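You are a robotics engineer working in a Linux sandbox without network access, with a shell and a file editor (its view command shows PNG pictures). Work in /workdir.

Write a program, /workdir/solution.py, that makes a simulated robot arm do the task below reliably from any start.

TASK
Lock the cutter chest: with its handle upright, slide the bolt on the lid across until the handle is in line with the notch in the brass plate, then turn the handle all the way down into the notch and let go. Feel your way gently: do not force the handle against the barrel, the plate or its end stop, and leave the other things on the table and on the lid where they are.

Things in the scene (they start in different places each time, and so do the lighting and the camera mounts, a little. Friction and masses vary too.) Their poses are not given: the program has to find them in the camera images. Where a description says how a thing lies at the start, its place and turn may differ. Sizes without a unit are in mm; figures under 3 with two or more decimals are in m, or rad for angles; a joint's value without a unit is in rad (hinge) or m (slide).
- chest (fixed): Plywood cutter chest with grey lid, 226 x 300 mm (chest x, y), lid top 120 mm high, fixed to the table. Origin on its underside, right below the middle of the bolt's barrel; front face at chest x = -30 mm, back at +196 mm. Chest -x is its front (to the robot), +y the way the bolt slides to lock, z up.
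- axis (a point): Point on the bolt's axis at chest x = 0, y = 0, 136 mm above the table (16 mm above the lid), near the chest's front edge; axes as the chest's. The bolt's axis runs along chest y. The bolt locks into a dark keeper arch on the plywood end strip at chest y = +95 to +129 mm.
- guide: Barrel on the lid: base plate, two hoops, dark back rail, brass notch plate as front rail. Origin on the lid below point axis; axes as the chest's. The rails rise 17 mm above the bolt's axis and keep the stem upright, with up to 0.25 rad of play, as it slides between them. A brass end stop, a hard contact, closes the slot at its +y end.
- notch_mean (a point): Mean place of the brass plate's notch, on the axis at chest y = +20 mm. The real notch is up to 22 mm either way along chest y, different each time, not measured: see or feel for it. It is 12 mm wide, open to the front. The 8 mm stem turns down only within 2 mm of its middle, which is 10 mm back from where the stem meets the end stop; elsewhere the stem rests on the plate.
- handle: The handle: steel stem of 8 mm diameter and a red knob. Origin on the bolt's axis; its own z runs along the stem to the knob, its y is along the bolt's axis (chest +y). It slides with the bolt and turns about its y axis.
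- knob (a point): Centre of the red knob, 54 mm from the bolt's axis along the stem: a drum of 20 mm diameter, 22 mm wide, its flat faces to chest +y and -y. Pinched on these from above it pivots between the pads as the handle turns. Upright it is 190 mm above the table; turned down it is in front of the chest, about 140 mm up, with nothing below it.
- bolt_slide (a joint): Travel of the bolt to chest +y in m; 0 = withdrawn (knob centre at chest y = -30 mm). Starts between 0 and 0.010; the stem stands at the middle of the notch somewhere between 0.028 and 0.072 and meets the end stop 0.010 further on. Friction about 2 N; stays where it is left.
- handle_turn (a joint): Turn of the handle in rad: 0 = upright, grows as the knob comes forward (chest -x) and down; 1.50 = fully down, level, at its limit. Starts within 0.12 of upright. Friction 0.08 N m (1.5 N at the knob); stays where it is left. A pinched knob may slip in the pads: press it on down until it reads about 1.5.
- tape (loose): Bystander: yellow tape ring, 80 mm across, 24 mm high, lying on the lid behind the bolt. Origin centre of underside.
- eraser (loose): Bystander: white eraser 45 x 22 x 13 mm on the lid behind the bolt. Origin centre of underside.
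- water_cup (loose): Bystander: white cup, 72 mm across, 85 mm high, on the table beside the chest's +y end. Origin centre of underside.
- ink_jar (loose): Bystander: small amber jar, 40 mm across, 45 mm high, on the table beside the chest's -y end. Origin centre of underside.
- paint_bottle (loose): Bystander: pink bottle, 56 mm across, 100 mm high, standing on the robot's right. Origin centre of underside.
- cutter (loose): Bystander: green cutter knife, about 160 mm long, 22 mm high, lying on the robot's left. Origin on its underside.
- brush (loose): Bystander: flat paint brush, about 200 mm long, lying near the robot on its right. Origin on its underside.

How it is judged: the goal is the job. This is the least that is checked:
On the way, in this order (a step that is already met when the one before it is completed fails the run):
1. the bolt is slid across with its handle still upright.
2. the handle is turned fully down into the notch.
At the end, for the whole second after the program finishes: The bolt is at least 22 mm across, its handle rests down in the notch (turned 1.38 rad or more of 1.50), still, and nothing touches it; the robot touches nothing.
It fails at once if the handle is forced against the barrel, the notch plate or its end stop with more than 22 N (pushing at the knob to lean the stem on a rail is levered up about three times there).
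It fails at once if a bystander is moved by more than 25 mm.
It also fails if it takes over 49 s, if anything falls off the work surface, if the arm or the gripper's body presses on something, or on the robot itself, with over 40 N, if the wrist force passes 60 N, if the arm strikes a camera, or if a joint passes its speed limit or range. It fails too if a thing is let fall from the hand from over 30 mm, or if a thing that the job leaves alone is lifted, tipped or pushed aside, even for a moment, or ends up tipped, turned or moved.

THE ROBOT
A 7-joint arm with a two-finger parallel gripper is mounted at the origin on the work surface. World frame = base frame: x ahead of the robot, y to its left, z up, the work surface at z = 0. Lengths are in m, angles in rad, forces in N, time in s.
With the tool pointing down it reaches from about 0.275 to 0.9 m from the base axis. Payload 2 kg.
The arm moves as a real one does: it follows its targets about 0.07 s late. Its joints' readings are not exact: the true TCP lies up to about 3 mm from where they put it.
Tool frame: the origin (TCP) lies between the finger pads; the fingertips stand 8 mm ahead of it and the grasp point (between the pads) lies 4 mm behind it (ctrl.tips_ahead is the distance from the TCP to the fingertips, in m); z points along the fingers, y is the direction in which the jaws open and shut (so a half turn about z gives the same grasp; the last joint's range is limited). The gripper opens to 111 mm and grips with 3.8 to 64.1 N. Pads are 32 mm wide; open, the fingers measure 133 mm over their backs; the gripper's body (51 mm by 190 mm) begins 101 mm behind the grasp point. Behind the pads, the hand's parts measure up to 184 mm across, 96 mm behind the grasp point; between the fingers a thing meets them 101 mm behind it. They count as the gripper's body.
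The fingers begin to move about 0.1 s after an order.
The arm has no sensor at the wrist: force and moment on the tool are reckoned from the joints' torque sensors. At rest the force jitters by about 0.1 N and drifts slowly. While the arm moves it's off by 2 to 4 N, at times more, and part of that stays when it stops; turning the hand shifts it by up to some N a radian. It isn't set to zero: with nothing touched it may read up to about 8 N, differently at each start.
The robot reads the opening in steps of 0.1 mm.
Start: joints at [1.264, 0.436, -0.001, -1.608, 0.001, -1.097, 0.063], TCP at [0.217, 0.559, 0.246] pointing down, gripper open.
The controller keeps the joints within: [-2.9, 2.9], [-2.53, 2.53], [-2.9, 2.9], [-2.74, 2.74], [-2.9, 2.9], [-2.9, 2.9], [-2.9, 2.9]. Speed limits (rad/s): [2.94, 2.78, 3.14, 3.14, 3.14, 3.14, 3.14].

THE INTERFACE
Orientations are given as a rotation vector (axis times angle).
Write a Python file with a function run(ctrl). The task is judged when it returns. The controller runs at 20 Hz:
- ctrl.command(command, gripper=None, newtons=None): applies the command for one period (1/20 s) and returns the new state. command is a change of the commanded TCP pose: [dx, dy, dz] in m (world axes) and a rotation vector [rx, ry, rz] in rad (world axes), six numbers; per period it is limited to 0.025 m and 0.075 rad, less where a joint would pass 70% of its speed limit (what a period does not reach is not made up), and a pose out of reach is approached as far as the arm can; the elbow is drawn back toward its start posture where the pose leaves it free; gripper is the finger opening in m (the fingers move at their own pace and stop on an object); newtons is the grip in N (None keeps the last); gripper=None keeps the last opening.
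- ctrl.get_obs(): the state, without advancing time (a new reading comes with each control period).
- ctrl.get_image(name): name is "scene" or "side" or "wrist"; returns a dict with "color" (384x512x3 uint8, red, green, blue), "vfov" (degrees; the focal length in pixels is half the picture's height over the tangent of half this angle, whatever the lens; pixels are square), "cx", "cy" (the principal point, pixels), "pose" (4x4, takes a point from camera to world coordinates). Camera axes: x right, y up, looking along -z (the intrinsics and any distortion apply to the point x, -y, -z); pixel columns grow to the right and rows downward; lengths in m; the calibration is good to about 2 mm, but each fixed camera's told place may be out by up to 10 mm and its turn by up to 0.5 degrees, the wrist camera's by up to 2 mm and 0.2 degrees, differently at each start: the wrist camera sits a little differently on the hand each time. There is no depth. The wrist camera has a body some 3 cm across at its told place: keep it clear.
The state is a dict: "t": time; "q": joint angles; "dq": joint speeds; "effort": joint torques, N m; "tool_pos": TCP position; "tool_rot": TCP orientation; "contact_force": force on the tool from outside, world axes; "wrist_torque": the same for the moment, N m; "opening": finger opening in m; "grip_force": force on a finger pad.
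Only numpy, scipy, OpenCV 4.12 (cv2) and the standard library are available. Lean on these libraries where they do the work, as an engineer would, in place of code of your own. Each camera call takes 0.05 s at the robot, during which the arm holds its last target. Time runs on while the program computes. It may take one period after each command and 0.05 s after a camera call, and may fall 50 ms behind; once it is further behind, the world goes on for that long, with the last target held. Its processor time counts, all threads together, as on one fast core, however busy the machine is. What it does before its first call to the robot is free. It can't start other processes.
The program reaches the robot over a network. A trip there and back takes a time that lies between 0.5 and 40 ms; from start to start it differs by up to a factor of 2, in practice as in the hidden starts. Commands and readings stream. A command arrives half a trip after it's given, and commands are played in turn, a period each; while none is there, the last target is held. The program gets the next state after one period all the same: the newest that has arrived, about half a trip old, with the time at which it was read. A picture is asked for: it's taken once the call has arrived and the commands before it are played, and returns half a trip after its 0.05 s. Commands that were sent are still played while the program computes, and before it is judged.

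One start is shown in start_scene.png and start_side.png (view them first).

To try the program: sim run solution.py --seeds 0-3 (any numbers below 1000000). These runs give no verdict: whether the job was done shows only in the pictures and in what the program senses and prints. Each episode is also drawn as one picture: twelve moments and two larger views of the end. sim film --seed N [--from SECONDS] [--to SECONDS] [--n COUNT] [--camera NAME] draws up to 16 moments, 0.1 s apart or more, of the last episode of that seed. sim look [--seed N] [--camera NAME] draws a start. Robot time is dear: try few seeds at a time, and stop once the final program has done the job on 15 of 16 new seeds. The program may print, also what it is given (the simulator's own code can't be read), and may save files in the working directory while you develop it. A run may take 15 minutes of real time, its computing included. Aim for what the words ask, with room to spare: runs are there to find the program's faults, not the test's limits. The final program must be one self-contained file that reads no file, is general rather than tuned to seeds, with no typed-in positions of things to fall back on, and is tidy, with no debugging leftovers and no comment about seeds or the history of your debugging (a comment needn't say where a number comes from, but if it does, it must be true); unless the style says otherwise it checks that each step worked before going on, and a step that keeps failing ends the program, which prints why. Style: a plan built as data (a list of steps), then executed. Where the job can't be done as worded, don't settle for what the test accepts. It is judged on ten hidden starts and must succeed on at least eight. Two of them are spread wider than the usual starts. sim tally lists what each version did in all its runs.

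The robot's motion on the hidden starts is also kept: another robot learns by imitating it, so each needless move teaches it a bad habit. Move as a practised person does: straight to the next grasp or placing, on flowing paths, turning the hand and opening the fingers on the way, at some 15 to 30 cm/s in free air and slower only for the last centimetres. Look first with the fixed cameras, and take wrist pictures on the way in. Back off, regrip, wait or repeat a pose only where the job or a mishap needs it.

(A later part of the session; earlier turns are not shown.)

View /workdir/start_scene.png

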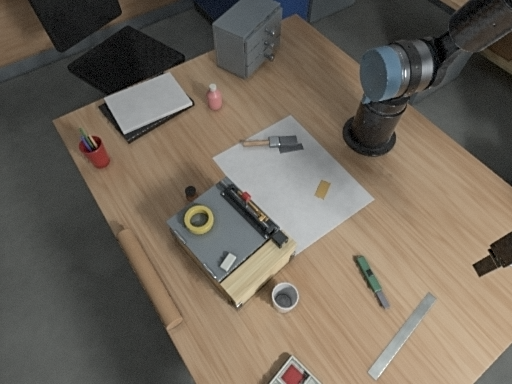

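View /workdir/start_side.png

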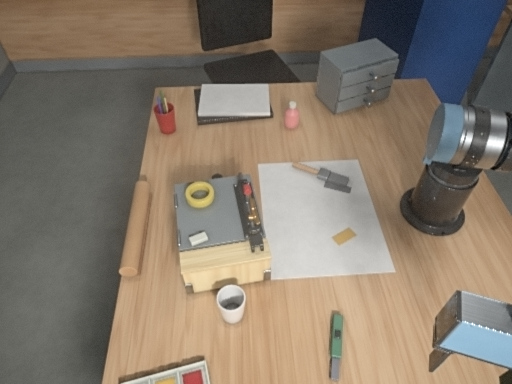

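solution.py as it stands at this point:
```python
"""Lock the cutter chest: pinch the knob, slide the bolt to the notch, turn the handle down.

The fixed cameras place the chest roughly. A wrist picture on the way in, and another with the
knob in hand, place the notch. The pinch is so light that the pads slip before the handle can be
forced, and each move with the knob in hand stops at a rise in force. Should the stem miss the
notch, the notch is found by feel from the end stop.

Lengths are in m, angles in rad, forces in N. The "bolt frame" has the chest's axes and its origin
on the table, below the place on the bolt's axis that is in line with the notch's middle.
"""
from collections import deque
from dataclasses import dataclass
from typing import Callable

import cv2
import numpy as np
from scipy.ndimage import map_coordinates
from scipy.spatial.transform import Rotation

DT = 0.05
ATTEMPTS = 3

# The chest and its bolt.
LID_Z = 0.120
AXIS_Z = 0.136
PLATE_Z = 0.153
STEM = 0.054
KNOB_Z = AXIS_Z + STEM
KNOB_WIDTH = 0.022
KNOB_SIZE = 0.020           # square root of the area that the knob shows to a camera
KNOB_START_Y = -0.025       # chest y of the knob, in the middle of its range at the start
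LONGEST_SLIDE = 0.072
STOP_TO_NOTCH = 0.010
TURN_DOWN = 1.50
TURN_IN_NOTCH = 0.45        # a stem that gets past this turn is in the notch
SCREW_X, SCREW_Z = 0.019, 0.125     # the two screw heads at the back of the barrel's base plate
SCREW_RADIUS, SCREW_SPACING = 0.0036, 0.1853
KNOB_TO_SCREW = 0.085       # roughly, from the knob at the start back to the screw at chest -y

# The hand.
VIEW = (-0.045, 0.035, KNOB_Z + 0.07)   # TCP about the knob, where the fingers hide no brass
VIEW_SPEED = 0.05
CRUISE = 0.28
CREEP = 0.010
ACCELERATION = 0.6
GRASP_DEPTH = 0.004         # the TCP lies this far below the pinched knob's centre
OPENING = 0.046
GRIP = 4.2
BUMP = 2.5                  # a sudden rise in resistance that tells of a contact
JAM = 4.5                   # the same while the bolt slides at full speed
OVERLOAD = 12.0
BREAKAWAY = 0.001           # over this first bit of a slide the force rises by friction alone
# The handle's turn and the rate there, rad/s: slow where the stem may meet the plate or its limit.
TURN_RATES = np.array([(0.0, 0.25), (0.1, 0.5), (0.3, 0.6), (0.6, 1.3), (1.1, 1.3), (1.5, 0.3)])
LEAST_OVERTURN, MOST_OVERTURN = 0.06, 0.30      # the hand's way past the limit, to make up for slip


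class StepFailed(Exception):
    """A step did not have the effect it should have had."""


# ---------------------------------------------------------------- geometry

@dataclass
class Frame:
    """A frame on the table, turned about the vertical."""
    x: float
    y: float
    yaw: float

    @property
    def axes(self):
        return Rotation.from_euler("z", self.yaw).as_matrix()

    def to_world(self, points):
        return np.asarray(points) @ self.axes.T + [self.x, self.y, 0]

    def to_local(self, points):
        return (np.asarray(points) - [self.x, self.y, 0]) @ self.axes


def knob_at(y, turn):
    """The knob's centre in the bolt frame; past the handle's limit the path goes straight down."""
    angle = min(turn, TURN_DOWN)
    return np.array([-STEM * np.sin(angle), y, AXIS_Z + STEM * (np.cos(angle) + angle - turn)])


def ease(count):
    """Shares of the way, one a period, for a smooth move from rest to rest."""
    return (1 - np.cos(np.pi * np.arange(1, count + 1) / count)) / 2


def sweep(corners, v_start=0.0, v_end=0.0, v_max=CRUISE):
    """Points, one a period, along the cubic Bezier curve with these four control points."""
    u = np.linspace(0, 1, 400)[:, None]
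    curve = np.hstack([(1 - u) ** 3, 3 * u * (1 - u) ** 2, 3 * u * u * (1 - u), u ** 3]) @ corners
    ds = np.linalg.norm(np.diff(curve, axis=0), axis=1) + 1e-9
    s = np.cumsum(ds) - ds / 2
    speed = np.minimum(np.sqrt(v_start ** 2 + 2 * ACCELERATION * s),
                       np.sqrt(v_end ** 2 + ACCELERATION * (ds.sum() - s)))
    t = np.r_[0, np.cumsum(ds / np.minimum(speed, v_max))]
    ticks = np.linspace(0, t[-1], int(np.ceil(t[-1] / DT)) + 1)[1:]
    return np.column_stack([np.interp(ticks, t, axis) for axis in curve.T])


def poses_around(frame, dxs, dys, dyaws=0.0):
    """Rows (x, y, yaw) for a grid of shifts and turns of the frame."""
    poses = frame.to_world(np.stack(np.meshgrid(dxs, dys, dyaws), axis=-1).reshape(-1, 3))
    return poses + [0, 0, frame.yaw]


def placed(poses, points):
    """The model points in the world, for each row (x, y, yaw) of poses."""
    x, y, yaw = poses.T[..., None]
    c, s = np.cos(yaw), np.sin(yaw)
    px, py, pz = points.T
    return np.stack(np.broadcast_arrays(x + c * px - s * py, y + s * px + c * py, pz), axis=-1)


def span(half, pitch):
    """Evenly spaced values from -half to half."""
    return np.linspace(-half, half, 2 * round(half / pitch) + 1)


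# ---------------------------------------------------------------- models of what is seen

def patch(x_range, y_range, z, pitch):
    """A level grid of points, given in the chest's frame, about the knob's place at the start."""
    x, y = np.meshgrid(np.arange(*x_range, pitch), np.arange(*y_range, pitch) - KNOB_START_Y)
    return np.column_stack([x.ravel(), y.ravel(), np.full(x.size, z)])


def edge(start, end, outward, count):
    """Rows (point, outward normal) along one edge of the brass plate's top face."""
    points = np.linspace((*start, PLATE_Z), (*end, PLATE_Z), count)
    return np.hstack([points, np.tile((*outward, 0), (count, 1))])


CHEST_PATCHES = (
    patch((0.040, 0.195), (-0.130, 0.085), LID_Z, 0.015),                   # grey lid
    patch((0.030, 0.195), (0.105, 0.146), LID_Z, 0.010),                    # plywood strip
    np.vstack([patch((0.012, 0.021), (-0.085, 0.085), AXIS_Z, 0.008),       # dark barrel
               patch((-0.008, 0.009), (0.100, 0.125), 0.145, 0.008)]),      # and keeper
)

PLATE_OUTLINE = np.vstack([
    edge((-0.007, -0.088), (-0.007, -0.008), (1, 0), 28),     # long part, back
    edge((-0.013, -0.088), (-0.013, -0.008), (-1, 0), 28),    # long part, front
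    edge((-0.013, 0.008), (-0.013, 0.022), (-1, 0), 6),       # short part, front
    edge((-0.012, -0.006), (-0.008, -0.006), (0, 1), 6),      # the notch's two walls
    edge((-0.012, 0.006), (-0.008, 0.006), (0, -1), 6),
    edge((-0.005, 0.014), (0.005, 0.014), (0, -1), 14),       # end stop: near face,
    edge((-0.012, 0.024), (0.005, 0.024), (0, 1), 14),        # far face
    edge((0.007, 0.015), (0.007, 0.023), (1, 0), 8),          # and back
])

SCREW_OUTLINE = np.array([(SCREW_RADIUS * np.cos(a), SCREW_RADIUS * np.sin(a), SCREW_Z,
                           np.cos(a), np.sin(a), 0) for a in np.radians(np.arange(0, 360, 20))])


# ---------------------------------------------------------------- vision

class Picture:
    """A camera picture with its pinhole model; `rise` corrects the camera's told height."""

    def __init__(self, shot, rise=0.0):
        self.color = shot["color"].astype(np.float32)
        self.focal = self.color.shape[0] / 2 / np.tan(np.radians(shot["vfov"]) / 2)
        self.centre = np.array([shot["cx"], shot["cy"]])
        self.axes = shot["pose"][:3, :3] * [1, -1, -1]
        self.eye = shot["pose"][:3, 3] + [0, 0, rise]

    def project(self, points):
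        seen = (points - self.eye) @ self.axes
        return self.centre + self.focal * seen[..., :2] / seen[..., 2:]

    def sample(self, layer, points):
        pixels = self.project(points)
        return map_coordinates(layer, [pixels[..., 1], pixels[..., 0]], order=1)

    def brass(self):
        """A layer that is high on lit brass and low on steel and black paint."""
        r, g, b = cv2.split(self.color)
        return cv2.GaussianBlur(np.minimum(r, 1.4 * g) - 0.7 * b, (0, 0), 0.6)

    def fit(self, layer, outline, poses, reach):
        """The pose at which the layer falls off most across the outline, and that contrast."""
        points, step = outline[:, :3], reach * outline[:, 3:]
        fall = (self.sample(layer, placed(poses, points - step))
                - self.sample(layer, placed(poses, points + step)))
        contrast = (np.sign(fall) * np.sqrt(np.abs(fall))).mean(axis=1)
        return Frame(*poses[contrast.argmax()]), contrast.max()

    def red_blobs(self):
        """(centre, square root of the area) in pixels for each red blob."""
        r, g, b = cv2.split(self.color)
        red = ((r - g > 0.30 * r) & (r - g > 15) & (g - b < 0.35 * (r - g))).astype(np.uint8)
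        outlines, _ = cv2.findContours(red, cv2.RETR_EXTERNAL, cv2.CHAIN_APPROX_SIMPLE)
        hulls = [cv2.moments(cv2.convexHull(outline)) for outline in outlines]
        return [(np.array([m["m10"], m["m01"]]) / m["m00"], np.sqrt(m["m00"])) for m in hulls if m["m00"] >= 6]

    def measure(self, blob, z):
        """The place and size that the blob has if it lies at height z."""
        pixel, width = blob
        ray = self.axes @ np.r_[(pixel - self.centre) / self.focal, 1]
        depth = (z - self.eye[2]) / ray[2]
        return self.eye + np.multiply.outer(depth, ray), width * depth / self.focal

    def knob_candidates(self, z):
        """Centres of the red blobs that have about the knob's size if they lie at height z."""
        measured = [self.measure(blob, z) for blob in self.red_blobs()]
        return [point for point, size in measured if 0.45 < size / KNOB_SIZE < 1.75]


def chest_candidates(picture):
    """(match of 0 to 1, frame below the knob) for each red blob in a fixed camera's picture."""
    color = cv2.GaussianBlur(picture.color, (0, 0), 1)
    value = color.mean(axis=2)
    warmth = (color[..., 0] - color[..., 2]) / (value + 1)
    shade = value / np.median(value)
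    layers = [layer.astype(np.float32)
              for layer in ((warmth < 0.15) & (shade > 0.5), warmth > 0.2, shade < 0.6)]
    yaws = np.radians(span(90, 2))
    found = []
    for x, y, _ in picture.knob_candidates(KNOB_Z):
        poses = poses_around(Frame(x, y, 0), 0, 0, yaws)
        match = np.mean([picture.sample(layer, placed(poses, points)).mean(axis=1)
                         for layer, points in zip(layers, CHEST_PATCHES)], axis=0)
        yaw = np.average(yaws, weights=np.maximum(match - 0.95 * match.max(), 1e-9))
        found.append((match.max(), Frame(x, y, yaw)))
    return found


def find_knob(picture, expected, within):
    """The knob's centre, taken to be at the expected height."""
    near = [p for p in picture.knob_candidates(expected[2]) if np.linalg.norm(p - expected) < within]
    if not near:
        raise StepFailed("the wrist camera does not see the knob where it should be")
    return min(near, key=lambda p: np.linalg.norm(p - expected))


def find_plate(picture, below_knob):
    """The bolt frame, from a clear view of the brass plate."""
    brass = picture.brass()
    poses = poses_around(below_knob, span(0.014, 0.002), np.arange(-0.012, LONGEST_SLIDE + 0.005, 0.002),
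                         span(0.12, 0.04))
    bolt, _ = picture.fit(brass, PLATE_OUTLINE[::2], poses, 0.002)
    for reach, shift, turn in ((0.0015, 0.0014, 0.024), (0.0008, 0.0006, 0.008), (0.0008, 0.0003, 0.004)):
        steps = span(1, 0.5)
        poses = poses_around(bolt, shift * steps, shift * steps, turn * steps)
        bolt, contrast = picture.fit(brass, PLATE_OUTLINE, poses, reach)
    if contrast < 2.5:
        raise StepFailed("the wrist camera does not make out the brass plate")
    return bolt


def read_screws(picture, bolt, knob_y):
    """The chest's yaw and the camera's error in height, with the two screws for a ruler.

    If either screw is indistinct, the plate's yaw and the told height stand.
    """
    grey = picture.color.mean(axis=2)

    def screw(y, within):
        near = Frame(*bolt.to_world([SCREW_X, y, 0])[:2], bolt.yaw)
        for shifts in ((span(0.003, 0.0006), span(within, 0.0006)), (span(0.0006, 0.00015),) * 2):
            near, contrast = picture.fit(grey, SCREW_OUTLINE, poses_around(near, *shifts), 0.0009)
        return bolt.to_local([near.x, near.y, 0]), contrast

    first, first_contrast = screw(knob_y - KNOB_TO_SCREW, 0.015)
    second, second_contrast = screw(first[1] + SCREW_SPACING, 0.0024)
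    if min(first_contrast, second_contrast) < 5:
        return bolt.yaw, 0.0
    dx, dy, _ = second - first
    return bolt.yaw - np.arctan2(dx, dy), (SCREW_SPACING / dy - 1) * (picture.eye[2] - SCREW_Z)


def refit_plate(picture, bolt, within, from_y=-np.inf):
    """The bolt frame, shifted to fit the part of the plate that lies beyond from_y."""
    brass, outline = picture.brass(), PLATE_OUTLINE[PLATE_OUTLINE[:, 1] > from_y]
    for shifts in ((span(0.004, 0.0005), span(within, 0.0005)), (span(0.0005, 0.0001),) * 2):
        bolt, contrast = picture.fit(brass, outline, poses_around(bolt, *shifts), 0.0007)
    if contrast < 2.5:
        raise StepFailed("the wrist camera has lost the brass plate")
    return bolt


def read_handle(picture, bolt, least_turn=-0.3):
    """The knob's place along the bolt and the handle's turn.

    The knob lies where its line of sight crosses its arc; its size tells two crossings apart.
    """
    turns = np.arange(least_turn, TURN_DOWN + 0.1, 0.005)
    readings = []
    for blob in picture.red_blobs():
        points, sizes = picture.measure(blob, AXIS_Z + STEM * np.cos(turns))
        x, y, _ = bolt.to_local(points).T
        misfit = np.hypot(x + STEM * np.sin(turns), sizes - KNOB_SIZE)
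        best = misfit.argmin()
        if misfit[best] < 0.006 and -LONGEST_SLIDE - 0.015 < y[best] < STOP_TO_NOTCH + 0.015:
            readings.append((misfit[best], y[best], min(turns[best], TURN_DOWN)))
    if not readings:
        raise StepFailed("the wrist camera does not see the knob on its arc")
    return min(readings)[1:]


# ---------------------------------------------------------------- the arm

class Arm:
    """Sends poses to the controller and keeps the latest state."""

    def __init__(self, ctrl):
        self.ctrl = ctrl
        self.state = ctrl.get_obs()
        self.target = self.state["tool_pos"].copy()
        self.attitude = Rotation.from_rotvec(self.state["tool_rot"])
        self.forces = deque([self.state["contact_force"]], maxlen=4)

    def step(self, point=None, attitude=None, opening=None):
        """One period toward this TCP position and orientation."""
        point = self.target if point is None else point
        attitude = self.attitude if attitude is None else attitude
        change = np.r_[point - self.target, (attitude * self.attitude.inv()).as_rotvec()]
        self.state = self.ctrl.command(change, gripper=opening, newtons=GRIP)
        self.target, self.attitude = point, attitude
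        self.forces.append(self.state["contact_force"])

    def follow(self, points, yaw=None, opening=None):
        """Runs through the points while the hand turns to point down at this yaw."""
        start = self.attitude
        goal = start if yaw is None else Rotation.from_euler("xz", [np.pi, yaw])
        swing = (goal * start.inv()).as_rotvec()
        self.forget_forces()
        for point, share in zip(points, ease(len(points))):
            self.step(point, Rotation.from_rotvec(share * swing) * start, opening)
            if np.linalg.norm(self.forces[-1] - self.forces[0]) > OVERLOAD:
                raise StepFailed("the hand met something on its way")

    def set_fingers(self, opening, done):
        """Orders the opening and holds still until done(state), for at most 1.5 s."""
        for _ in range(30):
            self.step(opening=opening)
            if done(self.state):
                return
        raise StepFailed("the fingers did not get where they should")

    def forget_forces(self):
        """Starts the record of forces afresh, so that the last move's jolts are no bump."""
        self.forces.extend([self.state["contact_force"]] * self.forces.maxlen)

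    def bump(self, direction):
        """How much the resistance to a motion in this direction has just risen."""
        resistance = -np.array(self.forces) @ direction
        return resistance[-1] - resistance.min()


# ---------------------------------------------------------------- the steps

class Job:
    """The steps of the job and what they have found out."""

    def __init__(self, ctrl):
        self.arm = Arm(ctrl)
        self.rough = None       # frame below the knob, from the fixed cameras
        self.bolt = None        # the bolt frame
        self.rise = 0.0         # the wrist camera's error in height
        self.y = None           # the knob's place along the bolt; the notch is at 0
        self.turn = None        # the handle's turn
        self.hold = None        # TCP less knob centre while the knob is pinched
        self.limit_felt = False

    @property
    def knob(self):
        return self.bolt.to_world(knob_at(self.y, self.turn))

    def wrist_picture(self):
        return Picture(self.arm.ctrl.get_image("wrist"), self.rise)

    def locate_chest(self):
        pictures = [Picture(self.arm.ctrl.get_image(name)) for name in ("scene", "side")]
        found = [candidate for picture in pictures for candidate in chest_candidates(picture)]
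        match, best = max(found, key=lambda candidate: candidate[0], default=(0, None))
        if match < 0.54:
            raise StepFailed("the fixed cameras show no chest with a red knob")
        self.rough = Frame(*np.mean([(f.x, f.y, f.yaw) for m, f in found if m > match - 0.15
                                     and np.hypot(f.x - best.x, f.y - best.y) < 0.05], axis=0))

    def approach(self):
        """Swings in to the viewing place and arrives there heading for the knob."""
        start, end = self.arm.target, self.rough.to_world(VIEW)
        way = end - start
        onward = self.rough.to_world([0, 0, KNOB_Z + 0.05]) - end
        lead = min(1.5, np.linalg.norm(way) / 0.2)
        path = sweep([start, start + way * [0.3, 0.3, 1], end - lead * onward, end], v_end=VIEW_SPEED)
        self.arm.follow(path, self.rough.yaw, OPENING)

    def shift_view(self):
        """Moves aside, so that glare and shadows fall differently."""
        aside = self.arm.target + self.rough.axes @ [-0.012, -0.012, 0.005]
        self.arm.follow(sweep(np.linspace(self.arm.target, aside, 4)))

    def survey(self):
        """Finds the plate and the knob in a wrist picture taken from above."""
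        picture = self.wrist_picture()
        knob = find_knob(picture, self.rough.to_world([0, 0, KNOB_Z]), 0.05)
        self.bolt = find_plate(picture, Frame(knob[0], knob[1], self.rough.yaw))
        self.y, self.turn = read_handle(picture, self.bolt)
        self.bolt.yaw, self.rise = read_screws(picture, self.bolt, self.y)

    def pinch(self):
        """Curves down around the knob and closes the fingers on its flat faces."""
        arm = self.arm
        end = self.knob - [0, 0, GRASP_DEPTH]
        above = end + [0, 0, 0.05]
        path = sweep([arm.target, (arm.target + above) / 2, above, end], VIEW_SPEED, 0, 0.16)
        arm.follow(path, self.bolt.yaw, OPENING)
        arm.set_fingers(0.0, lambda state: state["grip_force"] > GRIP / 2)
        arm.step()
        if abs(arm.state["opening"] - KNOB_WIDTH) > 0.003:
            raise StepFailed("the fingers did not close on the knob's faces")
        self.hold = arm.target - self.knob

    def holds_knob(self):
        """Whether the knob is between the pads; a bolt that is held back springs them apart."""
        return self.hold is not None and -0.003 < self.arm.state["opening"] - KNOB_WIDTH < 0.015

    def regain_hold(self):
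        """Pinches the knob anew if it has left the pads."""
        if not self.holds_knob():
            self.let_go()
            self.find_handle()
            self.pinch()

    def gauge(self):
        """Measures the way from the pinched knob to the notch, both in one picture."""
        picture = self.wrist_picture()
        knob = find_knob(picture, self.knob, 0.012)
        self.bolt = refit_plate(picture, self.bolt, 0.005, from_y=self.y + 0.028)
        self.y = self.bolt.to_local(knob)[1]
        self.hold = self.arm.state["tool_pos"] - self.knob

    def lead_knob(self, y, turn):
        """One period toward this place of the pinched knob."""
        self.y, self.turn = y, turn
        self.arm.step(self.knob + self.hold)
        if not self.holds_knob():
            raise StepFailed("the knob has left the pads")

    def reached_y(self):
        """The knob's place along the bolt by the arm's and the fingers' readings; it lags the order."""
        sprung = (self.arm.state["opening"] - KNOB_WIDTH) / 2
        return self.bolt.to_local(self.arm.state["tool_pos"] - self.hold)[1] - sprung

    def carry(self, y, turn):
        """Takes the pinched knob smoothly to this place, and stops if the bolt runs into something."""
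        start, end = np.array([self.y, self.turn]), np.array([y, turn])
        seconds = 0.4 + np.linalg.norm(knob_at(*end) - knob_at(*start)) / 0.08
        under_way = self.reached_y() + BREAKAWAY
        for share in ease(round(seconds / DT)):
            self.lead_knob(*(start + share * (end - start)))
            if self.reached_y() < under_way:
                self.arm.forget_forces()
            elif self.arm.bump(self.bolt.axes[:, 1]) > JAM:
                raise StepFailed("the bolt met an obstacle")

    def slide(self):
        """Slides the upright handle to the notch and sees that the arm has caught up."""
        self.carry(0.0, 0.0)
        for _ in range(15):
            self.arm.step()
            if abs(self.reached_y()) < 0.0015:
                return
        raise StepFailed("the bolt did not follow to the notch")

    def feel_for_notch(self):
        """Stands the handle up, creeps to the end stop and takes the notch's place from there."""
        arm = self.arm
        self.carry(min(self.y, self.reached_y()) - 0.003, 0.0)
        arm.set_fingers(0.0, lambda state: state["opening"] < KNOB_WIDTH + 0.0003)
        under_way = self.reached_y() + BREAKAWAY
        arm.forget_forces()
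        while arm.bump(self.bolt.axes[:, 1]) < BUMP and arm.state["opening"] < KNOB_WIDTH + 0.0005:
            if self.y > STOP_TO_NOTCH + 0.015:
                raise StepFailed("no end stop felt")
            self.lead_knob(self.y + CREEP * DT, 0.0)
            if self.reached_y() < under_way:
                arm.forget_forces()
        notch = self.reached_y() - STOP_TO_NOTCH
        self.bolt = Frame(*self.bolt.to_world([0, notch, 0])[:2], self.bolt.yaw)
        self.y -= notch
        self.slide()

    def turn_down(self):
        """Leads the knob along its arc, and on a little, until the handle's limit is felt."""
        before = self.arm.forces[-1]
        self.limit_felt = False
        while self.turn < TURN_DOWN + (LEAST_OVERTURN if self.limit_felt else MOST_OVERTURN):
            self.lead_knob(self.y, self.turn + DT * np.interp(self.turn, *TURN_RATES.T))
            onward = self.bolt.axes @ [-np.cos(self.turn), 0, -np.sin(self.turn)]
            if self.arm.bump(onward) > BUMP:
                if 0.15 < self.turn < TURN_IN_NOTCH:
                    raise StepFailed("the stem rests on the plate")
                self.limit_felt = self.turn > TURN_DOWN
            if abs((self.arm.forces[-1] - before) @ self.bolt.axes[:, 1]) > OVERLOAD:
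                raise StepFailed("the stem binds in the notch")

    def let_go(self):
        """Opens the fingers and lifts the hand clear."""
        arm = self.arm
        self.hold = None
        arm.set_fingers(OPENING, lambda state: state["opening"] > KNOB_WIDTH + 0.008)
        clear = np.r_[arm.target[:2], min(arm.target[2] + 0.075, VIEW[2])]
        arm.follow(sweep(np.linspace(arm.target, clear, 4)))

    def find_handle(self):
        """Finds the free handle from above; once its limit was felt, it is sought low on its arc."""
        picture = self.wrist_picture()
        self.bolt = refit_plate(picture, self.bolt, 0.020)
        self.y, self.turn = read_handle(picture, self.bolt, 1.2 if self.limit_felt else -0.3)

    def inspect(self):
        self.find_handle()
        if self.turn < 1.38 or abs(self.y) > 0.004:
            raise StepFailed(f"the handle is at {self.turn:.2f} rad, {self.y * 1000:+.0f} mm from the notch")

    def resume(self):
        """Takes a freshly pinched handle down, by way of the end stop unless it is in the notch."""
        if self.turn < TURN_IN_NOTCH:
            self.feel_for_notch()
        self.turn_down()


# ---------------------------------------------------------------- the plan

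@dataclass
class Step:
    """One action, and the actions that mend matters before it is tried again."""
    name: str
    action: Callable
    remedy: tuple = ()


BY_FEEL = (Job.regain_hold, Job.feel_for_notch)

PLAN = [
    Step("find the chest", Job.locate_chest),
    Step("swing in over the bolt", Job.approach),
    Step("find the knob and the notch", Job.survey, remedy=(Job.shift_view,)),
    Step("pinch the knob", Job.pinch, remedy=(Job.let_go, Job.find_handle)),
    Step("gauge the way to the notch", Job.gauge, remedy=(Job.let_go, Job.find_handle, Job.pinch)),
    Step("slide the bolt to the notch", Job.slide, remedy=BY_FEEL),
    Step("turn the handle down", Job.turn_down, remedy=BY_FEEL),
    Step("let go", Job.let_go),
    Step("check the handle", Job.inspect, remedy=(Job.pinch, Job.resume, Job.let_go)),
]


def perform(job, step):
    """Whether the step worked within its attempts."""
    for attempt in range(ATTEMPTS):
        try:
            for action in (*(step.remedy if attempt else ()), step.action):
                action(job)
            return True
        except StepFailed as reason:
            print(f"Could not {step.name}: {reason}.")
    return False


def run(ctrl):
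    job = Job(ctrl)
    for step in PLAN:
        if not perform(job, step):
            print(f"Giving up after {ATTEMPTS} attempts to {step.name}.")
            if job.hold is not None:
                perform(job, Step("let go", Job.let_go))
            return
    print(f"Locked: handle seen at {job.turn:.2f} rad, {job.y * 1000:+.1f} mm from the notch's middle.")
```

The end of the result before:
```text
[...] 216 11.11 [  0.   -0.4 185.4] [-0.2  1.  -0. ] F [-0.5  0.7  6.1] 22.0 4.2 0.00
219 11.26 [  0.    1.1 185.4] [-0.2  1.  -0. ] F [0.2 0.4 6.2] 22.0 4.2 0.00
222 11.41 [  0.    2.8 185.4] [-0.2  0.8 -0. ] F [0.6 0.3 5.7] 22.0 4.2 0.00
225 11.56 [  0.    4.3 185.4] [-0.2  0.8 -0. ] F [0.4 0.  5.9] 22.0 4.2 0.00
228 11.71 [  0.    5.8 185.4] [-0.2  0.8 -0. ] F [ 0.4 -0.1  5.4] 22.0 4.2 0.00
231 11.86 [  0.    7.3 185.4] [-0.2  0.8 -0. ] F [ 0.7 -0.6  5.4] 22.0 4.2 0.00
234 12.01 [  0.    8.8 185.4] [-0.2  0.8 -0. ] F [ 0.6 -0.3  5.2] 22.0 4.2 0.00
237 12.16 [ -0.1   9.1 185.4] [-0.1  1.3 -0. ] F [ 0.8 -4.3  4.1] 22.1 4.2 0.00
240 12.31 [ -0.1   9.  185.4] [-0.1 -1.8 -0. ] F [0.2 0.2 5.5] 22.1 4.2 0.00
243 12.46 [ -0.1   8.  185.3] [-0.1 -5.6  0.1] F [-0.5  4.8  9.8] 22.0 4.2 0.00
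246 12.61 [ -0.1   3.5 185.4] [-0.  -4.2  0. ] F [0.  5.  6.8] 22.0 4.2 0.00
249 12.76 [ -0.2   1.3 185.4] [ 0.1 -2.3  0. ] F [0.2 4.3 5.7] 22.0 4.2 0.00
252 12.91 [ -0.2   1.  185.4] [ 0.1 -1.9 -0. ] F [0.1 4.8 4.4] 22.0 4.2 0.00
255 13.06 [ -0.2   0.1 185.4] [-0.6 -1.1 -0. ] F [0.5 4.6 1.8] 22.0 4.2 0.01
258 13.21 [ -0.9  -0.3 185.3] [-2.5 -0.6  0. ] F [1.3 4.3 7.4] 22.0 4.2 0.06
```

```bash
cd /workdir; mv d/r* old/; python3 - <<'E'
s=open('solution.py').read()
i=s.index("    def slide(");j=s.index("    def feel_for")
s=s[:i]+'''    def slide(self):
        """Slides the upright handle to the notch, and nudges the arm if friction holds it off."""
        self.carry(0.0, 0.0)
        self.arm.step()
        for _ in range(20):
            if abs(self.reached_y()) < 0.0015:
                return
            self.arm.step(self.arm.target - 0.1 * self.reached_y() * self.bolt.axes[:, 1])
        raise StepFailed("the bolt did not follow to the notch")

'''+s[j:]
open('solution.py','w').write(s)
E
(cat solution.py; echo "ERR=-0.006"; cat inj1.txt wrap.txt) > dev.py; sim run dev.py --seeds 16; mv d/r* old/; python3 -m pyflakes solution.py; awk 'length>112' solution.py; sed -n '1,62p;270,600p' solution.py
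```

```text
seed 16: ran (14.53 s)
  peaks (forces smoothed over 0.04 s; joint_speed as a share of its limit): {'wrist_N': 9.2, 'joint_speed': 0.18}
  printed:
    Could not turn the handle down: the stem rests on the plate.
    feel at 0.29192926456145807
    felt notch -0.000774420215392607
    Locked: handle seen at 1.50 rad, -0.9 mm from the notch's middle.
    d/r22992493860.pkl
seed 16 drawn, picture: /workdir/pics/film_65_16.png
1 run
"""Lock the cutter chest: pinch the knob, slide the bolt to the notch, turn the handle down.

The fixed cameras place the chest roughly. A wrist picture on the way in, and another with the
knob in hand, place the notch. The pinch is so light that the pads slip before the handle can be
forced, and each move with the knob in hand stops at a rise in force. Should the stem miss the
notch, the notch is found by feel from the end stop.

Lengths are in m, angles in rad, forces in N. The "bolt frame" has the chest's axes and its origin
on the table, below the place on the bolt's axis that is in line with the notch's middle.
"""
from collections import deque
from dataclasses import dataclass
from typing import Callable

import cv2
import numpy as np
from scipy.ndimage import map_coordinates
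from scipy.spatial.transform import Rotation

DT = 0.05
ATTEMPTS = 3

# The chest and its bolt.
LID_Z = 0.120
AXIS_Z = 0.136
PLATE_Z = 0.153
STEM = 0.054
KNOB_Z = AXIS_Z + STEM
KNOB_WIDTH = 0.022
KNOB_SIZE = 0.020           # square root of the area that the knob shows to a camera
KNOB_START_Y = -0.025       # chest y of the knob, in the middle of its range at the start
LONGEST_SLIDE = 0.072
STOP_TO_NOTCH = 0.010
TURN_DOWN = 1.50
TURN_IN_NOTCH = 0.45        # a stem that gets past this turn is in the notch
SCREW_X, SCREW_Z = 0.019, 0.125     # the two screw heads at the back of the barrel's base plate
SCREW_RADIUS, SCREW_SPACING = 0.0036, 0.1853
KNOB_TO_SCREW = 0.085       # roughly, from the knob at the start back to the screw at chest -y

# The hand.
VIEW = (-0.045, 0.035, KNOB_Z + 0.07)   # TCP about the knob, where the fingers hide no brass
VIEW_SPEED = 0.05
CRUISE = 0.28
CREEP = 0.010
ACCELERATION = 0.6
GRASP_DEPTH = 0.004         # the TCP lies this far below the pinched knob's centre
OPENING = 0.046
GRIP = 4.2
BUMP = 2.5                  # a sudden rise in resistance that tells of a contact
JAM = 4.5                   # the same while the bolt slides at full speed
OVERLOAD = 12.0
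BREAKAWAY = 0.001           # over this first bit of a slide the force rises by friction alone
# The handle's turn and the rate there, rad/s: slow where the stem may meet the plate or its limit.
TURN_RATES = np.array([(0.0, 0.25), (0.1, 0.5), (0.3, 0.6), (0.6, 1.3), (1.1, 1.3), (1.5, 0.3)])
LEAST_OVERTURN, MOST_OVERTURN = 0.06, 0.30      # the hand's way past the limit, to make up for slip


class StepFailed(Exception):
    """A step did not have the effect it should have had."""


# ---------------------------------------------------------------- geometry
    first, first_contrast = screw(knob_y - KNOB_TO_SCREW, 0.015)
    second, second_contrast = screw(first[1] + SCREW_SPACING, 0.0024)
    if min(first_contrast, second_contrast) < 5:
        return bolt.yaw, 0.0
    dx, dy, _ = second - first
    return bolt.yaw - np.arctan2(dx, dy), (SCREW_SPACING / dy - 1) * (picture.eye[2] - SCREW_Z)


def refit_plate(picture, bolt, within, from_y=-np.inf):
    """The bolt frame, shifted to fit the part of the plate that lies beyond from_y."""
    brass, outline = picture.brass(), PLATE_OUTLINE[PLATE_OUTLINE[:, 1] > from_y]
    for shifts in ((span(0.004, 0.0005), span(within, 0.0005)), (span(0.0005, 0.0001),) * 2):
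        bolt, contrast = picture.fit(brass, outline, poses_around(bolt, *shifts), 0.0007)
    if contrast < 2.5:
        raise StepFailed("the wrist camera has lost the brass plate")
    return bolt


def read_handle(picture, bolt, least_turn=-0.3):
    """The knob's place along the bolt and the handle's turn.

    The knob lies where its line of sight crosses its arc; its size tells two crossings apart.
    """
    turns = np.arange(least_turn, TURN_DOWN + 0.1, 0.005)
    readings = []
    for blob in picture.red_blobs():
        points, sizes = picture.measure(blob, AXIS_Z + STEM * np.cos(turns))
        x, y, _ = bolt.to_local(points).T
        misfit = np.hypot(x + STEM * np.sin(turns), sizes - KNOB_SIZE)
        best = misfit.argmin()
        if misfit[best] < 0.006 and -LONGEST_SLIDE - 0.015 < y[best] < STOP_TO_NOTCH + 0.015:
            readings.append((misfit[best], y[best], min(turns[best], TURN_DOWN)))
    if not readings:
        raise StepFailed("the wrist camera does not see the knob on its arc")
    return min(readings)[1:]


# ---------------------------------------------------------------- the arm

class Arm:
    """Sends poses to the controller and keeps the latest state."""

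    def __init__(self, ctrl):
        self.ctrl = ctrl
        self.state = ctrl.get_obs()
        self.target = self.state["tool_pos"].copy()
        self.attitude = Rotation.from_rotvec(self.state["tool_rot"])
        self.forces = deque([self.state["contact_force"]], maxlen=4)

    def step(self, point=None, attitude=None, opening=None):
        """One period toward this TCP position and orientation."""
        point = self.target if point is None else point
        attitude = self.attitude if attitude is None else attitude
        change = np.r_[point - self.target, (attitude * self.attitude.inv()).as_rotvec()]
        self.state = self.ctrl.command(change, gripper=opening, newtons=GRIP)
        self.target, self.attitude = point, attitude
        self.forces.append(self.state["contact_force"])

    def follow(self, points, yaw=None, opening=None):
        """Runs through the points while the hand turns to point down at this yaw."""
        start = self.attitude
        goal = start if yaw is None else Rotation.from_euler("xz", [np.pi, yaw])
        swing = (goal * start.inv()).as_rotvec()
        self.forget_forces()
        for point, share in zip(points, ease(len(points))):
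            self.step(point, Rotation.from_rotvec(share * swing) * start, opening)
            if np.linalg.norm(self.forces[-1] - self.forces[0]) > OVERLOAD:
                raise StepFailed("the hand met something on its way")

    def set_fingers(self, opening, done):
        """Orders the opening and holds still until done(state), for at most 1.5 s."""
        for _ in range(30):
            self.step(opening=opening)
            if done(self.state):
                return
        raise StepFailed("the fingers did not get where they should")

    def forget_forces(self):
        """Starts the record of forces afresh, so that the last move's jolts are no bump."""
        self.forces.extend([self.state["contact_force"]] * self.forces.maxlen)

    def bump(self, direction):
        """How much the resistance to a motion in this direction has just risen."""
        resistance = -np.array(self.forces) @ direction
        return resistance[-1] - resistance.min()


# ---------------------------------------------------------------- the steps

class Job:
    """The steps of the job and what they have found out."""

    def __init__(self, ctrl):
        self.arm = Arm(ctrl)
        self.rough = None       # frame below the knob, from the fixed cameras
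        self.bolt = None        # the bolt frame
        self.rise = 0.0         # the wrist camera's error in height
        self.y = None           # the knob's place along the bolt; the notch is at 0
        self.turn = None        # the handle's turn
        self.hold = None        # TCP less knob centre while the knob is pinched
        self.limit_felt = False

    @property
    def knob(self):
        return self.bolt.to_world(knob_at(self.y, self.turn))

    def wrist_picture(self):
        return Picture(self.arm.ctrl.get_image("wrist"), self.rise)

    def locate_chest(self):
        pictures = [Picture(self.arm.ctrl.get_image(name)) for name in ("scene", "side")]
        found = [candidate for picture in pictures for candidate in chest_candidates(picture)]
        match, best = max(found, key=lambda candidate: candidate[0], default=(0, None))
        if match < 0.54:
            raise StepFailed("the fixed cameras show no chest with a red knob")
        self.rough = Frame(*np.mean([(f.x, f.y, f.yaw) for m, f in found if m > match - 0.15
                                     and np.hypot(f.x - best.x, f.y - best.y) < 0.05], axis=0))

    def approach(self):
        """Swings in to the viewing place and arrives there heading for the knob."""
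        start, end = self.arm.target, self.rough.to_world(VIEW)
        way = end - start
        onward = self.rough.to_world([0, 0, KNOB_Z + 0.05]) - end
        lead = min(1.5, np.linalg.norm(way) / 0.2)
        path = sweep([start, start + way * [0.3, 0.3, 1], end - lead * onward, end], v_end=VIEW_SPEED)
        self.arm.follow(path, self.rough.yaw, OPENING)

    def shift_view(self):
        """Moves aside, so that glare and shadows fall differently."""
        aside = self.arm.target + self.rough.axes @ [-0.012, -0.012, 0.005]
        self.arm.follow(sweep(np.linspace(self.arm.target, aside, 4)))

    def survey(self):
        """Finds the plate and the knob in a wrist picture taken from above."""
        picture = self.wrist_picture()
        knob = find_knob(picture, self.rough.to_world([0, 0, KNOB_Z]), 0.05)
        self.bolt = find_plate(picture, Frame(knob[0], knob[1], self.rough.yaw))
        self.y, self.turn = read_handle(picture, self.bolt)
        self.bolt.yaw, self.rise = read_screws(picture, self.bolt, self.y)

    def pinch(self):
        """Curves down around the knob and closes the fingers on its flat faces."""
        arm = self.arm
        end = self.knob - [0, 0, GRASP_DEPTH]
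        above = end + [0, 0, 0.05]
        path = sweep([arm.target, (arm.target + above) / 2, above, end], VIEW_SPEED, 0, 0.16)
        arm.follow(path, self.bolt.yaw, OPENING)
        arm.set_fingers(0.0, lambda state: state["grip_force"] > GRIP / 2)
        arm.step()
        if abs(arm.state["opening"] - KNOB_WIDTH) > 0.003:
            raise StepFailed("the fingers did not close on the knob's faces")
        self.hold = arm.target - self.knob

    def holds_knob(self):
        """Whether the knob is between the pads; a bolt that is held back springs them apart."""
        return self.hold is not None and -0.003 < self.arm.state["opening"] - KNOB_WIDTH < 0.015

    def regain_hold(self):
        """Pinches the knob anew if it has left the pads."""
        if not self.holds_knob():
            self.let_go()
            self.find_handle()
            self.pinch()

    def gauge(self):
        """Measures the way from the pinched knob to the notch, both in one picture."""
        picture = self.wrist_picture()
        knob = find_knob(picture, self.knob, 0.012)
        self.bolt = refit_plate(picture, self.bolt, 0.005, from_y=self.y + 0.028)
        self.y = self.bolt.to_local(knob)[1]
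        self.hold = self.arm.state["tool_pos"] - self.knob

    def lead_knob(self, y, turn):
        """One period toward this place of the pinched knob."""
        self.y, self.turn = y, turn
        self.arm.step(self.knob + self.hold)
        if not self.holds_knob():
            raise StepFailed("the knob has left the pads")

    def reached_y(self):
        """The knob's place along the bolt by the arm's and the fingers' readings; it lags the order."""
        sprung = (self.arm.state["opening"] - KNOB_WIDTH) / 2
        return self.bolt.to_local(self.arm.state["tool_pos"] - self.hold)[1] - sprung

    def carry(self, y, turn):
        """Takes the pinched knob smoothly to this place, and stops if the bolt runs into something."""
        start, end = np.array([self.y, self.turn]), np.array([y, turn])
        seconds = 0.4 + np.linalg.norm(knob_at(*end) - knob_at(*start)) / 0.08
        under_way = self.reached_y() + BREAKAWAY
        for share in ease(round(seconds / DT)):
            self.lead_knob(*(start + share * (end - start)))
            if self.reached_y() < under_way:
                self.arm.forget_forces()
            elif self.arm.bump(self.bolt.axes[:, 1]) > JAM:
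                raise StepFailed("the bolt met an obstacle")

    def slide(self):
        """Slides the upright handle to the notch, and nudges the arm if friction holds it off."""
        self.carry(0.0, 0.0)
        self.arm.step()
        for _ in range(20):
            if abs(self.reached_y()) < 0.0015:
                return
            self.arm.step(self.arm.target - 0.1 * self.reached_y() * self.bolt.axes[:, 1])
        raise StepFailed("the bolt did not follow to the notch")

    def feel_for_notch(self):
        """Stands the handle up, creeps to the end stop and takes the notch's place from there."""
        arm = self.arm
        self.carry(min(self.y, self.reached_y()) - 0.003, 0.0)
        arm.set_fingers(0.0, lambda state: state["opening"] < KNOB_WIDTH + 0.0003)
        under_way = self.reached_y() + BREAKAWAY
        arm.forget_forces()
        while arm.bump(self.bolt.axes[:, 1]) < BUMP and arm.state["opening"] < KNOB_WIDTH + 0.0005:
            if self.y > STOP_TO_NOTCH + 0.015:
                raise StepFailed("no end stop felt")
            self.lead_knob(self.y + CREEP * DT, 0.0)
            if self.reached_y() < under_way:
                arm.forget_forces()
        notch = self.reached_y() - STOP_TO_NOTCH
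        self.bolt = Frame(*self.bolt.to_world([0, notch, 0])[:2], self.bolt.yaw)
        self.y -= notch
        self.slide()

    def turn_down(self):
        """Leads the knob along its arc, and on a little, until the handle's limit is felt."""
        before = self.arm.forces[-1]
        self.limit_felt = False
        while self.turn < TURN_DOWN + (LEAST_OVERTURN if self.limit_felt else MOST_OVERTURN):
            self.lead_knob(self.y, self.turn + DT * np.interp(self.turn, *TURN_RATES.T))
            onward = self.bolt.axes @ [-np.cos(self.turn), 0, -np.sin(self.turn)]
            if self.arm.bump(onward) > BUMP:
                if 0.15 < self.turn < TURN_IN_NOTCH:
                    raise StepFailed("the stem rests on the plate")
                self.limit_felt = self.turn > TURN_DOWN
            if abs((self.arm.forces[-1] - before) @ self.bolt.axes[:, 1]) > OVERLOAD:
                raise StepFailed("the stem binds in the notch")

    def let_go(self):
        """Opens the fingers and lifts the hand clear."""
        arm = self.arm
        self.hold = None
        arm.set_fingers(OPENING, lambda state: state["opening"] > KNOB_WIDTH + 0.008)
        clear = np.r_[arm.target[:2], min(arm.target[2] + 0.075, VIEW[2])]
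        arm.follow(sweep(np.linspace(arm.target, clear, 4)))

    def find_handle(self):
        """Finds the free handle from above; once its limit was felt, it is sought low on its arc."""
        picture = self.wrist_picture()
        self.bolt = refit_plate(picture, self.bolt, 0.020)
        self.y, self.turn = read_handle(picture, self.bolt, 1.2 if self.limit_felt else -0.3)

    def inspect(self):
        self.find_handle()
        if self.turn < 1.38 or abs(self.y) > 0.004:
            raise StepFailed(f"the handle is at {self.turn:.2f} rad, {self.y * 1000:+.0f} mm from the notch")

    def resume(self):
        """Takes a freshly pinched handle down, by way of the end stop unless it is in the notch."""
        if self.turn < TURN_IN_NOTCH:
            self.feel_for_notch()
        self.turn_down()


# ---------------------------------------------------------------- the plan

@dataclass
class Step:
    """One action, and the actions that mend matters before it is tried again."""
    name: str
    action: Callable
    remedy: tuple = ()


BY_FEEL = (Job.regain_hold, Job.feel_for_notch)

PLAN = [
    Step("find the chest", Job.locate_chest),
    Step("swing in over the bolt", Job.approach),
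    Step("find the knob and the notch", Job.survey, remedy=(Job.shift_view,)),
    Step("pinch the knob", Job.pinch, remedy=(Job.let_go, Job.find_handle)),
    Step("gauge the way to the notch", Job.gauge, remedy=(Job.let_go, Job.find_handle, Job.pinch)),
    Step("slide the bolt to the notch", Job.slide, remedy=BY_FEEL),
    Step("turn the handle down", Job.turn_down, remedy=BY_FEEL),
    Step("let go", Job.let_go),
    Step("check the handle", Job.inspect, remedy=(Job.pinch, Job.resume, Job.let_go)),
]


def perform(job, step):
    """Whether the step worked within its attempts."""
    for attempt in range(ATTEMPTS):
        try:
            for action in (*(step.remedy if attempt else ()), step.action):
                action(job)
            return True
        except StepFailed as reason:
            print(f"Could not {step.name}: {reason}.")
    return False


def run(ctrl):
    job = Job(ctrl)
    for step in PLAN:
        if not perform(job, step):
            print(f"Giving up after {ATTEMPTS} attempts to {step.name}.")
            if job.hold is not None:
                perform(job, Step("let go", Job.let_go))
            return
    print(f"Locked: handle seen at {job.turn:.2f} rad, {job.y * 1000:+.1f} mm from the notch's middle.")
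```

```bash
cd /workdir; python3 - <<'E'
s=open('solution.py').read()
a='''The pinch is so light that the pads slip before the handle can be
forced, and each move with the knob in hand stops at a rise in force. Should the stem miss the
notch, the notch is found by feel from the end stop.'''
assert a in s
s=s.replace(a,'''The pinch is light, so that the pads slip or give way at a few
newtons, and the slide and the turn stop at a rise in force. Should the stem miss the notch, the
notch is found by feel from the end stop.''')
open('solution.py','w').write(s)
E
sim run solution.py --seeds 5000-5007 | grep -v printed; sim run solution.py --seeds 5008-5015 | grep -v printed
python3 - <<'E'
import cv2,glob,numpy as np
T=[cv2.imread(glob.glob(f'pics/film_*_{s}.png')[0])[675:1050] for s in range(5000,5016)]
T=[cv2.resize(t,None,fx=.55,fy=.55,interpolation=cv2.INTER_AREA) for t in T];T+=[T[0]*0]*2
cv2.imwrite('o.png',np.vstack([np.hstack(T[i:i+3]) for i in range(0,18,3)]))
E
```

View /workdir/o.png

```text
seed 5000: ran (9.67 s)
  peaks (forces smoothed over 0.04 s; joint_speed as a share of its limit): {'wrist_N': 7.55, 'joint_speed': 0.17}
    Locked: handle seen at 1.50 rad, -0.5 mm from the notch's middle.
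seed 5001: ran (9.62 s)
  peaks (forces smoothed over 0.04 s; joint_speed as a share of its limit): {'wrist_N': 8.27, 'joint_speed': 0.15}
    Locked: handle seen at 1.50 rad, -1.0 mm from the notch's middle.
seed 5002: ran (10.03 s)
  peaks (forces smoothed over 0.04 s; joint_speed as a share of its limit): {'wrist_N': 7.65, 'joint_speed': 0.2}
    Locked: handle seen at 1.50 rad, -1.0 mm from the notch's middle.
seed 5003: ran (10.12 s)
  peaks (forces smoothed over 0.04 s; joint_speed as a share of its limit): {'wrist_N': 8.03, 'joint_speed': 0.21}
    Locked: handle seen at 1.50 rad, +0.3 mm from the notch's middle.
seed 5004: ran (10.38 s)
  peaks (forces smoothed over 0.04 s; joint_speed as a share of its limit): {'wrist_N': 7.61, 'joint_speed': 0.18}
    Locked: handle seen at 1.50 rad, -0.3 mm from the notch's middle.
seed 5005: ran (9.48 s)
  peaks (forces smoothed over 0.04 s; joint_speed as a share of its limit): {'wrist_N': 7.74, 'joint_speed': 0.17}
    Locked: handle seen at 1.50 rad, -0.7 mm from the notch's middle.
seed 5006: ran (9.98 s)
  peaks (forces smoothed over 0.04 s; joint_speed as a share of its limit): {'wrist_N': 7.98, 'joint_speed': 0.2}
    Locked: handle seen at 1.50 rad, -0.3 mm from the notch's middle.
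seed 5007: ran (10.85 s)
  peaks (forces smoothed over 0.04 s; joint_speed as a share of its limit): {'wrist_N': 7.71, 'joint_speed': 0.2}
    Locked: handle seen at 1.50 rad, -0.6 mm from the notch's middle.
seed 5000 drawn, picture: /workdir/pics/film_73_5000.png
seed 5001 drawn, picture: /workdir/pics/film_73_5001.png
seed 5002 drawn, picture: /workdir/pics/film_73_5002.png
seed 5003 drawn, picture: /workdir/pics/film_73_5003.png
seed 5004 drawn, picture: /workdir/pics/film_73_5004.png
seed 5005 drawn, picture: /workdir/pics/film_73_5005.png
seed 5006 drawn, picture: /workdir/pics/film_73_5006.png
seed 5007 drawn, picture: /workdir/pics/film_73_5007.png
8 run
seed 5008: ran (10.47 s)
  peaks (forces smoothed over 0.04 s; joint_speed as a share of its limit): {'wrist_N': 7.06, 'joint_speed': 0.21}
    Locked: handle seen at 1.50 rad, -0.8 mm from the notch's middle.
seed 5009: ran (10.37 s)
  peaks (forces smoothed over 0.04 s; joint_speed as a share of its limit): {'wrist_N': 8.16, 'joint_speed': 0.19}
    Locked: handle seen at 1.50 rad, -1.1 mm from the notch's middle.
seed 5010: ran (10.13 s)
  peaks (forces smoothed over 0.04 s; joint_speed as a share of its limit): {'wrist_N': 8.36, 'joint_speed': 0.22}
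    Locked: handle seen at 1.50 rad, -0.4 mm from the notch's middle.
seed 5011: ran (10.03 s)
  peaks (forces smoothed over 0.04 s; joint_speed as a share of its limit): {'wrist_N': 7.9, 'joint_speed': 0.18}
    Locked: handle seen at 1.50 rad, +0.5 mm from the notch's middle.
seed 5012: ran (9.49 s)
  peaks (forces smoothed over 0.04 s; joint_speed as a share of its limit): {'wrist_N': 7.88, 'joint_speed': 0.15}
    Locked: handle seen at 1.50 rad, -0.6 mm from the notch's middle.
seed 5013: ran (10.62 s)
  peaks (forces smoothed over 0.04 s; joint_speed as a share of its limit): {'wrist_N': 8.28, 'joint_speed': 0.19}
    Locked: handle seen at 1.50 rad, -1.0 mm from the notch's middle.
seed 5014: ran (9.98 s)
  peaks (forces smoothed over 0.04 s; joint_speed as a share of its limit): {'wrist_N': 7.93, 'joint_speed': 0.21}
    Locked: handle seen at 1.50 rad, -1.1 mm from the notch's middle.
seed 5015: ran (10.37 s)
  peaks (forces smoothed over 0.04 s; joint_speed as a share of its limit): {'wrist_N': 8.76, 'joint_speed': 0.21}
    Locked: handle seen at 1.50 rad, -0.6 mm from the notch's middle.
seed 5008 drawn, picture: /workdir/pics/film_81_5008.png
seed 5009 drawn, picture: /workdir/pics/film_81_5009.png
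seed 5010 drawn, picture: /workdir/pics/film_81_5010.png
seed 5011 drawn, picture: /workdir/pics/film_81_5011.png
seed 5012 drawn, picture: /workdir/pics/film_81_5012.png
seed 5013 drawn, picture: /workdir/pics/film_81_5013.png
seed 5014 drawn, picture: /workdir/pics/film_81_5014.png
seed 5015 drawn, picture: /workdir/pics/film_81_5015.png
8 run
```

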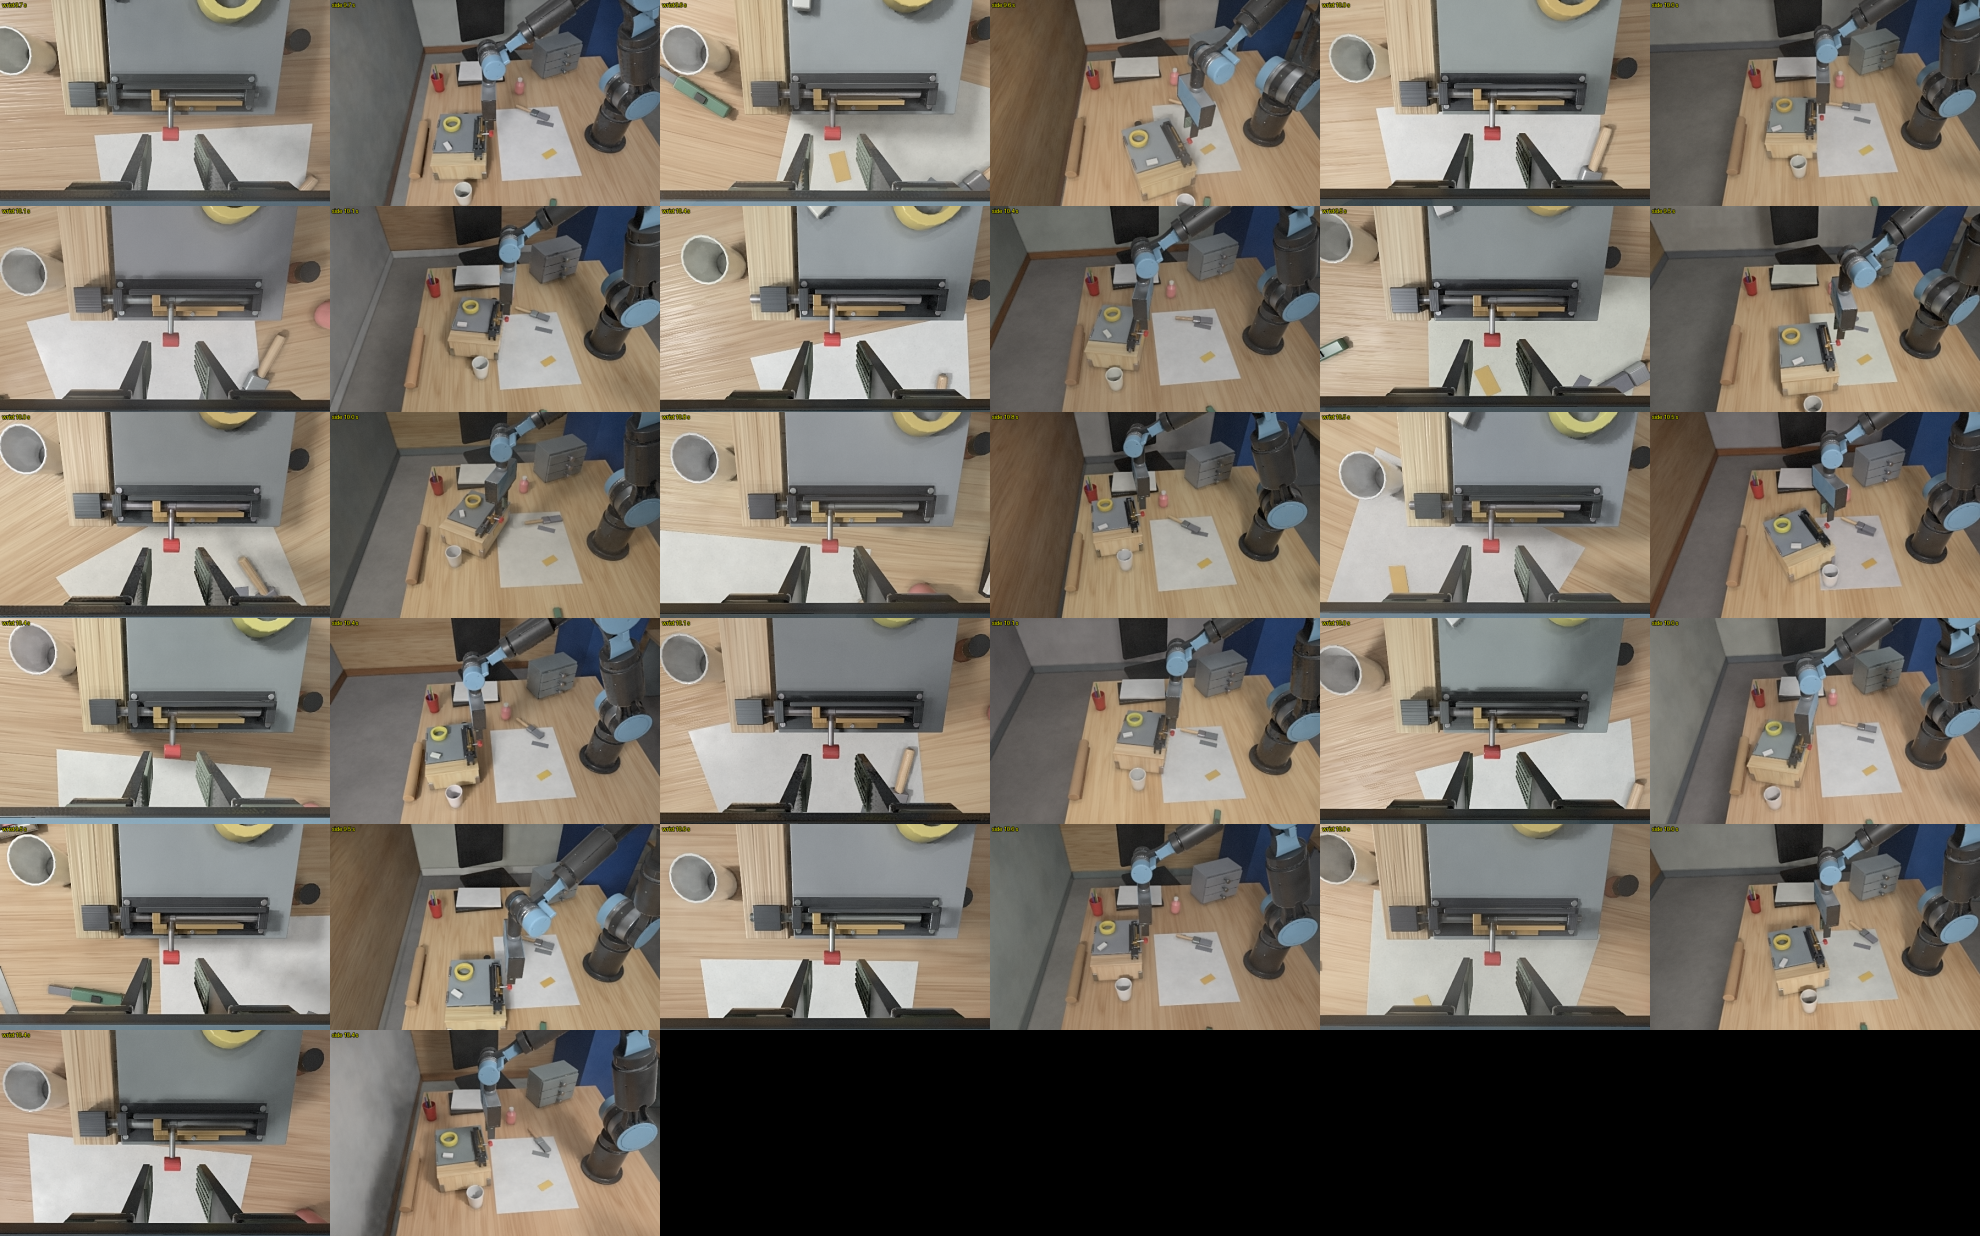

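```bash
cd /workdir; sim tally | tail -30; rm -rf d old __pycache__ dev.py e0.py e1.py v.py vis.py t.py t2.py an.py an2.py bm.py pl.py im.py inj*.txt wrap.txt o.png w.png scene.png side.png; ls
```

```text
versions 1-6: 46 runs
version 7, dev.py: 2 runs, on seeds 11-12; peak wrist force 8 N, highest fall 0 mm, largest shift of a thing to be left alone 0 mm
version 8, dev.py: 1 runs, on seeds 13; peak wrist force 9 N, highest fall 0 mm, largest shift of a thing to be left alone 0 mm
version 9, dev.py: 1 runs, on seeds 14; peak wrist force 12 N, highest fall 0 mm, largest shift of a thing to be left alone 0 mm
version 10, dev.py: 1 runs, on seeds 15; peak wrist force 8 N, highest fall 0 mm, largest shift of a thing to be left alone 0 mm
version 11, dev.py: 1 runs, on seeds 14; peak wrist force 10 N, highest fall 0 mm, largest shift of a thing to be left alone 0 mm
version 12, dev.py: 1 runs, on seeds 16; peak wrist force 9 N, highest fall 0 mm, largest shift of a thing to be left alone 0 mm
version 13, dev.py: 1 runs, on seeds 17; peak wrist force 8 N, highest fall 0 mm, largest shift of a thing to be left alone 0 mm
version 14, dev.py: 1 runs, on seeds 14; peak wrist force 10 N, highest fall 0 mm, largest shift of a thing to be left alone 0 mm
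version 15, dev.py: 1 runs, on seeds 16; peak wrist force 9 N, highest fall 0 mm, largest shift of a thing to be left alone 0 mm
version 16, dev.py: 8 runs, on seeds 200-207; peak wrist force 8 N, highest fall 0 mm, largest shift of a thing to be left alone 0 mm
version 17, dev.py: 1 runs, on seeds 16; peak wrist force 9 N, highest fall 0 mm, largest shift of a thing to be left alone 0 mm
version 18, solution.py as it stands: 16 runs, on seeds 5000-5015; peak wrist force 9 N, highest fall 0 mm, largest shift of a thing to be left alone 0 mm
pics
solution.py
start_scene.png
start_side.png
```

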